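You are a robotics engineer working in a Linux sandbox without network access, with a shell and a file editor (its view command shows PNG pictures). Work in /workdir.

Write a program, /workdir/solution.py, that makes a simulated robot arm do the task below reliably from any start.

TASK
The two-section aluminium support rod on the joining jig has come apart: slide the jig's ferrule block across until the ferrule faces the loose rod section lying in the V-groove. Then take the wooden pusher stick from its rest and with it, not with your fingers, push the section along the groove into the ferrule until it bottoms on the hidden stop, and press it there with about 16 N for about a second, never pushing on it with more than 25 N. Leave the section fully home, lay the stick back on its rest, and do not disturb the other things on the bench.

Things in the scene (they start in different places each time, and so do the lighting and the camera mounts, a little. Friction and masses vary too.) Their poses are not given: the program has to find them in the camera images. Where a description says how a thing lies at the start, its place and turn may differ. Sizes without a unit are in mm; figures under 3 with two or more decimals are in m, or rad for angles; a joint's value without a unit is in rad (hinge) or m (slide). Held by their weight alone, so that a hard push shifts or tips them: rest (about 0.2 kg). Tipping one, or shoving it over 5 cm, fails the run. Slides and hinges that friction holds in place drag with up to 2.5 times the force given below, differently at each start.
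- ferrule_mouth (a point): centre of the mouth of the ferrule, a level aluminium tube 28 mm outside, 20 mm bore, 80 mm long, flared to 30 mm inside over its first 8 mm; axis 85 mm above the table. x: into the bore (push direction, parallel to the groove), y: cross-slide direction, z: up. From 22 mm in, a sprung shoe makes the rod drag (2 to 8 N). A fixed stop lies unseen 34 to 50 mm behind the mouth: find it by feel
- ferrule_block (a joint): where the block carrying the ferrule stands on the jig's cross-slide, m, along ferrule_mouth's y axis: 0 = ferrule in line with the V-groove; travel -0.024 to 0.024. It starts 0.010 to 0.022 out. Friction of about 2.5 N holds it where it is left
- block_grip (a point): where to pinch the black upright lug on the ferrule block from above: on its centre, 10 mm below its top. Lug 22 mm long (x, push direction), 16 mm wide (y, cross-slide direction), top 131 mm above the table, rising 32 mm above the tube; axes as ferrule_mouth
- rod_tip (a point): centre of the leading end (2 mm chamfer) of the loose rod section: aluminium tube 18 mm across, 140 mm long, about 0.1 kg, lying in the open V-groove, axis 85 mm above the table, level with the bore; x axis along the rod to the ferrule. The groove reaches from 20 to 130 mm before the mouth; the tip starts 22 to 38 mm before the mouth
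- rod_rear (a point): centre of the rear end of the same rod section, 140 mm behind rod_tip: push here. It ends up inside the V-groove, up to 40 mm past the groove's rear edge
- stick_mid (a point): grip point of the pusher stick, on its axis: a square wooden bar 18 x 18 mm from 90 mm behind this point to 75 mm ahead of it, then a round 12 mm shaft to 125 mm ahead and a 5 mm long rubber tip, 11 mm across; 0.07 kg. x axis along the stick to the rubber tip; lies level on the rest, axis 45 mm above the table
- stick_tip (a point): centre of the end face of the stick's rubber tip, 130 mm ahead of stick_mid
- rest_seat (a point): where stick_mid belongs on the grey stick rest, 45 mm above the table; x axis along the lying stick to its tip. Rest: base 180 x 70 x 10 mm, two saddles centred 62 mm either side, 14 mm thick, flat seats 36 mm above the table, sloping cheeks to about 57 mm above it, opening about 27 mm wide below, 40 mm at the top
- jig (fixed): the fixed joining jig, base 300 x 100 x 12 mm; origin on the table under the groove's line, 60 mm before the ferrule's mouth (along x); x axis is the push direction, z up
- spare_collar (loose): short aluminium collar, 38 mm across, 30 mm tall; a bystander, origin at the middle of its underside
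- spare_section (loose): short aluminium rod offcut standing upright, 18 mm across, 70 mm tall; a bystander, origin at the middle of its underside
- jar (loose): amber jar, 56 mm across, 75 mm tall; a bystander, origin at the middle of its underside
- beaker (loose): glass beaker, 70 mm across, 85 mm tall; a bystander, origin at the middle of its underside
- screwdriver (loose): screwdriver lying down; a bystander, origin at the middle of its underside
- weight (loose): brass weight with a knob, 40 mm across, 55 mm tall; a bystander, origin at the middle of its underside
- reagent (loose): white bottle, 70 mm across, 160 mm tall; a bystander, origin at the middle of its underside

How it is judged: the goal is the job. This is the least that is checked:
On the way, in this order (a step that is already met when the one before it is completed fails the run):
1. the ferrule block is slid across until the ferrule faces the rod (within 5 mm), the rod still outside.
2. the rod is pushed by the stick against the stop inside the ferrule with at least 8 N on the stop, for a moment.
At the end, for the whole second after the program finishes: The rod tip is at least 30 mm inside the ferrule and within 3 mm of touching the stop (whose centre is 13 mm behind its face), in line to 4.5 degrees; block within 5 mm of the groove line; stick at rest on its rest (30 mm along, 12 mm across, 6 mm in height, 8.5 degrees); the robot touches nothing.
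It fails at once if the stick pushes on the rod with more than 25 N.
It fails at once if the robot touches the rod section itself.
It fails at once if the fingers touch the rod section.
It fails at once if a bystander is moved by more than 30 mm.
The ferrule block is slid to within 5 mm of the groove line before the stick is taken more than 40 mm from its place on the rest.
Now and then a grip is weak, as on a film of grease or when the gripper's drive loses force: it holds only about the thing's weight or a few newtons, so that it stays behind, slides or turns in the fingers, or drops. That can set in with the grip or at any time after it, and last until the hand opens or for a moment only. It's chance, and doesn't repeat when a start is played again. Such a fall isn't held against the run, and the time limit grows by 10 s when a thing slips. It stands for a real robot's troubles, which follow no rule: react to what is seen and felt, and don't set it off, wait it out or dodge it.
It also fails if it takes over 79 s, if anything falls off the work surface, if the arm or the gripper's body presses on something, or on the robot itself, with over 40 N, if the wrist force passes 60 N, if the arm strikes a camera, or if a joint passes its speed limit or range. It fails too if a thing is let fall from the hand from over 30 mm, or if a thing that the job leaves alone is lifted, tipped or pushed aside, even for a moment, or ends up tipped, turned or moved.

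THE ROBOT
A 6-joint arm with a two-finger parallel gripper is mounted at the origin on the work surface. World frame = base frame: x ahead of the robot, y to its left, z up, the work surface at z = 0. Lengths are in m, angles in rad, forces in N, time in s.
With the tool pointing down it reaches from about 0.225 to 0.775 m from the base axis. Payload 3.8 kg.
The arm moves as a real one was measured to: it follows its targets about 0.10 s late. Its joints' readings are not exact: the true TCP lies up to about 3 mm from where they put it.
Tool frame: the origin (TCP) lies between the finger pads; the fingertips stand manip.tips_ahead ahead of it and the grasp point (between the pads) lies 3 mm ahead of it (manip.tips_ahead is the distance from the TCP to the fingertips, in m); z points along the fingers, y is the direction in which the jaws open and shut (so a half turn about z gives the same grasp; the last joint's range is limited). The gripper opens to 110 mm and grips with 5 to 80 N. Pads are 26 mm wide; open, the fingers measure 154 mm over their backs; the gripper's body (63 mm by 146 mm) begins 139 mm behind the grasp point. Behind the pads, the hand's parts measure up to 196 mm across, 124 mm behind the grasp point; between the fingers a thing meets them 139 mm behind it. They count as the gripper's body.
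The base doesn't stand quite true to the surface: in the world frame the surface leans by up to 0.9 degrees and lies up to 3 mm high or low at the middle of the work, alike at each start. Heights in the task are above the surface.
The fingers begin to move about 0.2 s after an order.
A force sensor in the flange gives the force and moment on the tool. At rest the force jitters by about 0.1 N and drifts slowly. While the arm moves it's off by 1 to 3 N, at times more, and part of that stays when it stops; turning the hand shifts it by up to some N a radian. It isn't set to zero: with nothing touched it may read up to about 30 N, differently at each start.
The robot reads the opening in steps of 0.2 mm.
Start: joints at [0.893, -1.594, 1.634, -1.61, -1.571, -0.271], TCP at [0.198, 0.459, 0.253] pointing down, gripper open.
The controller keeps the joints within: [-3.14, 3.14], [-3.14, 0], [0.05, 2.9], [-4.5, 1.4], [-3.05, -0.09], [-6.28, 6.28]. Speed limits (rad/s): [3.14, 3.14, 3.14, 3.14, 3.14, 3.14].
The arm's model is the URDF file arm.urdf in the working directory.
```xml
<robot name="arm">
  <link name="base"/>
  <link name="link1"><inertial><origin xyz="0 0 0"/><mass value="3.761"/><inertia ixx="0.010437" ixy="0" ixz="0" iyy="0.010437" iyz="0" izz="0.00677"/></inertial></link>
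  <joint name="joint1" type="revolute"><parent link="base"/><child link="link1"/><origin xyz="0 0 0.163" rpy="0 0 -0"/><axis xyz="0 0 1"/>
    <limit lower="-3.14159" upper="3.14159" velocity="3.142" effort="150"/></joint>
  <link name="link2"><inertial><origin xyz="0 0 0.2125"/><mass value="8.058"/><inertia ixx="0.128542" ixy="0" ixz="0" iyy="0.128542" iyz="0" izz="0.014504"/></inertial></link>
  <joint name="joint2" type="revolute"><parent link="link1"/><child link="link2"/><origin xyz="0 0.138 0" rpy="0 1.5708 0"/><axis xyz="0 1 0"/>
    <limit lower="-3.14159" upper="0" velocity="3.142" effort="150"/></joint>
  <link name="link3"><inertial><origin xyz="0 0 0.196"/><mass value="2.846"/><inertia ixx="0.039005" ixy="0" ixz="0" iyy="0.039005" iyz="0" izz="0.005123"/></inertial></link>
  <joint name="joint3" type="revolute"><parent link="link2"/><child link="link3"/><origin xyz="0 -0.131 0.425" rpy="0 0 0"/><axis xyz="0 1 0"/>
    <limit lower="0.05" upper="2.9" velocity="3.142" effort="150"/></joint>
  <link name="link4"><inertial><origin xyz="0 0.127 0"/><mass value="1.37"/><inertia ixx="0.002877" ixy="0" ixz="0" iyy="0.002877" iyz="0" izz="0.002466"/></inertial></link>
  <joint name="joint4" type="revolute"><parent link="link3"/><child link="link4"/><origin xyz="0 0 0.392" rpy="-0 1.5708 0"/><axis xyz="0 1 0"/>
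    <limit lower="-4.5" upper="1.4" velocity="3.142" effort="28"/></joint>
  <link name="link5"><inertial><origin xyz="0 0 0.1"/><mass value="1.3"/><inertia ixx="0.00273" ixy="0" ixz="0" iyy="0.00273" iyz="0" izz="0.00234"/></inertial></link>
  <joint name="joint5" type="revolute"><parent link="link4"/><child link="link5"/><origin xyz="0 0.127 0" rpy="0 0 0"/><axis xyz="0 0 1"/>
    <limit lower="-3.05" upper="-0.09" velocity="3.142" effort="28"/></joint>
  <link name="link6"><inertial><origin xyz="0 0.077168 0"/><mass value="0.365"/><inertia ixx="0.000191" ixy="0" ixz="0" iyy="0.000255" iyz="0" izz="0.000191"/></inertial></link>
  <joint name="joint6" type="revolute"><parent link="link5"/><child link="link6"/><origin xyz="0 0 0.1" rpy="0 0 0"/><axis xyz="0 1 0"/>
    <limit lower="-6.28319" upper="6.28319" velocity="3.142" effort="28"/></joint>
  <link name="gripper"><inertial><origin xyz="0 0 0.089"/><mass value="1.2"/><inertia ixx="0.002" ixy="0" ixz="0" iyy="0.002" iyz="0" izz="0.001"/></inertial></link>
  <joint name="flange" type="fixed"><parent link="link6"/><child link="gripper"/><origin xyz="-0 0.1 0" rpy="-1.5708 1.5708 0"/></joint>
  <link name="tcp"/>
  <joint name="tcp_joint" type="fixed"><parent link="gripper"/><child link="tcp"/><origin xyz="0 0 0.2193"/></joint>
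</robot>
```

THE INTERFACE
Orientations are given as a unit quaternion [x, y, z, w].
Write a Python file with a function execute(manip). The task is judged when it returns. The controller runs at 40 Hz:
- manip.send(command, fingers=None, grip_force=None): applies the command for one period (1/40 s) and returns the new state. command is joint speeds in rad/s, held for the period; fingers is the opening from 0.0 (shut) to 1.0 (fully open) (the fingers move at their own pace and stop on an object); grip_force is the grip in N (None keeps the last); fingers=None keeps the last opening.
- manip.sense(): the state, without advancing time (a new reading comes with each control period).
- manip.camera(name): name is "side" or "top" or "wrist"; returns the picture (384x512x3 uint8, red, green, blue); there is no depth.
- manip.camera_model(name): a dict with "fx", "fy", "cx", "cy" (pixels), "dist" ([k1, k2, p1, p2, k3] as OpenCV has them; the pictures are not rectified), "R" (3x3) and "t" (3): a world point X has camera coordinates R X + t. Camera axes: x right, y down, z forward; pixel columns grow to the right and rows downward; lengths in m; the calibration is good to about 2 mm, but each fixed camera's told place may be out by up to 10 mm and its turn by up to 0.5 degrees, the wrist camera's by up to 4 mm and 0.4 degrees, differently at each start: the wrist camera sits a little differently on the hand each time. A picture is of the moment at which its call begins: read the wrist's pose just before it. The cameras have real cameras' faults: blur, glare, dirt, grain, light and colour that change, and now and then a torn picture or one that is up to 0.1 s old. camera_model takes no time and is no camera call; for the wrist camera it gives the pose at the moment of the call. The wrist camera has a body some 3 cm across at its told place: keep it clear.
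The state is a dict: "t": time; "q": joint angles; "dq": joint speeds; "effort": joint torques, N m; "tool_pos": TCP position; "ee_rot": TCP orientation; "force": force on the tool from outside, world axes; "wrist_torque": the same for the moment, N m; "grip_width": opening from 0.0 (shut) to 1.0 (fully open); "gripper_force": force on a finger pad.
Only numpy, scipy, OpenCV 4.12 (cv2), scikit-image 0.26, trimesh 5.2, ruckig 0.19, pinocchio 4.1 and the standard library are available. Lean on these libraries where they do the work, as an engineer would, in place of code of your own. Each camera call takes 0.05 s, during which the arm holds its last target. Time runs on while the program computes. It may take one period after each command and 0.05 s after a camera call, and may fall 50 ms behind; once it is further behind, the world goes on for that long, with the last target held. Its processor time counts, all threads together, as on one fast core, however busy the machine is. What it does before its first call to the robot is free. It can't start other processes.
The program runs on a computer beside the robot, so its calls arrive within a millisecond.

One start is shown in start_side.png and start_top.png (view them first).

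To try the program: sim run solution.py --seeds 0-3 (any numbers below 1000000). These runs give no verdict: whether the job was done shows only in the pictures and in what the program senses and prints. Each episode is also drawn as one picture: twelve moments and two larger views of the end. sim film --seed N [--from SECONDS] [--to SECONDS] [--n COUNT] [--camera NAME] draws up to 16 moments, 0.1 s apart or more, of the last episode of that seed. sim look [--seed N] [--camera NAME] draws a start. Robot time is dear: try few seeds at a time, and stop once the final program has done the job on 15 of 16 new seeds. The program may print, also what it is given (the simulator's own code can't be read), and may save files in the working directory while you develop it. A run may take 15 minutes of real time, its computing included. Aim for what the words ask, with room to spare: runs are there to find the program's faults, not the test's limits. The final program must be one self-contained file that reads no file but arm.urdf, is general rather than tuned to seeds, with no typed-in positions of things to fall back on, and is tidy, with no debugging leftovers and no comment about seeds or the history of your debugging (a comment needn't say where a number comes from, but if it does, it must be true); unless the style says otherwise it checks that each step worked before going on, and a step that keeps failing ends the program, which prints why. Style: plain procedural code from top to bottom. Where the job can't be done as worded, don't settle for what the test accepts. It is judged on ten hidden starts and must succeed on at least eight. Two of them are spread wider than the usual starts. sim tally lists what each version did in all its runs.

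```bash
cd /workdir; ls -la; sim --help; nproc
```

View /workdir/start_side.png

View /workdir/start_top.png

```text
total 576
drwxr-xr-x  3 agent agent   4096 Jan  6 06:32 .
drwxr-xr-x 23 root  root    4096 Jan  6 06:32 ..
-rw-r--r--  1 agent agent   2853 Jan  1  1970 arm.urdf
drwxr-xr-x  2 agent agent   4096 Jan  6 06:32 pics
-rw-r--r--  1 agent agent 373182 Jan  1  1970 start_side.png
-rw-r--r--  1 agent agent 193549 Jan  1  1970 start_top.png
usage: sim [-h] {run,look,film,tally} ...

positional arguments:
  {run,look,film,tally}

options:
  -h, --help            show this help message and exit
4
```

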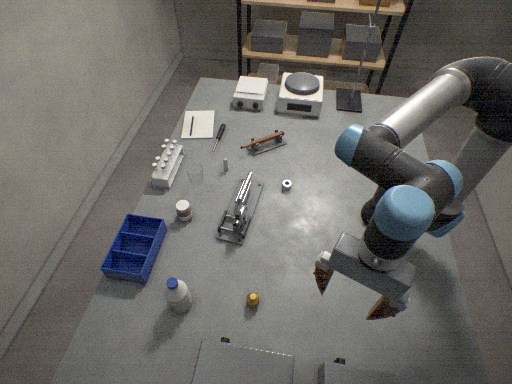

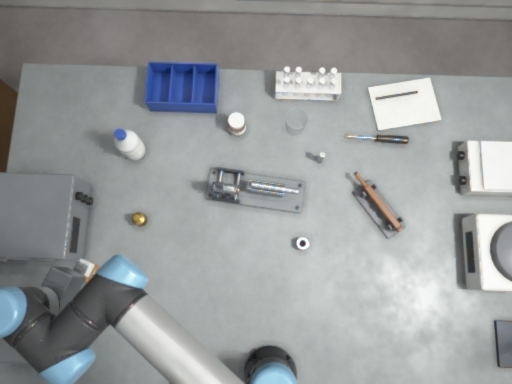

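```bash
cd /workdir; for c in run look film tally; do sim $c --help; done; cat arm.urdf | head -5; ls pics; python3 -c "import matplotlib; print(matplotlib.__version__)"; python3 --version; pip list 2>/dev/null
```

```text
usage: sim run [-h] [--seeds SEEDS] [--film] program

positional arguments:
  program

options:
  -h, --help     show this help message and exit
  --seeds SEEDS
  --film
usage: sim look [-h] [--seed SEED] [--camera CAMERA]

options:
  -h, --help       show this help message and exit
  --seed SEED
  --camera CAMERA
usage: sim film [-h] [--seed SEED] [--from START] [--to STOP] [--n N]
                [--camera CAMERA]

options:
  -h, --help       show this help message and exit
  --seed SEED
  --from START
  --to STOP
  --n N
  --camera CAMERA
usage: sim tally [-h] [program]

positional arguments:
  program

options:
  -h, --help  show this help message and exit
<robot name="arm">
  <link name="base"/>
  <link name="link1"><inertial><origin xyz="0 0 0"/><mass value="3.761"/><inertia ixx="0.010437" ixy="0" ixz="0" iyy="0.010437" iyz="0" izz="0.00677"/></inertial></link>
  <joint name="joint1" type="revolute"><parent link="base"/><child link="link1"/><origin xyz="0 0 0.163" rpy="0 0 -0"/><axis xyz="0 0 1"/>
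    <limit lower="-3.14159" upper="3.14159" velocity="3.142" effort="150"/></joint>
Python 3.13.15
Traceback (most recent call last):
  File "<string>", line 1, in <module>
    import matplotlib; print(matplotlib.__version__)
    ^^^^^^^^^^^^^^^^^
ModuleNotFoundError: No module named 'matplotlib'
```

```bash
cd /workdir; for s in 1 2 3 4 5 6; do sim look --seed $s --camera top; done; sim look --seed 1 --camera wrist; ls pics
```

```text
picture: /workdir/pics/look_1.png
picture: /workdir/pics/look_2.png
picture: /workdir/pics/look_3.png
picture: /workdir/pics/look_4.png
picture: /workdir/pics/look_5.png
picture: /workdir/pics/look_6.png
picture: /workdir/pics/look_7.png
look_1.png
look_2.png
look_3.png
look_4.png
look_5.png
look_6.png
look_7.png
```

```bash
cd /workdir; python3 -c "
import cv2,numpy as np
ims=[cv2.imread(f'pics/look_{i}.png') for i in range(1,8)]
print([i.shape for i in ims])
ims=[cv2.resize(i,(512,384)) for i in ims]
ims+= [ims[0]*0]*2
cv2.imwrite('m.png',np.vstack([np.hstack(ims[i*3:i*3+3]) for i in range(3)]))"
```

View /workdir/m.png

```text
[(384, 512, 3), (384, 512, 3), (384, 512, 3), (384, 512, 3), (384, 512, 3), (384, 512, 3), (384, 512, 3)]
```

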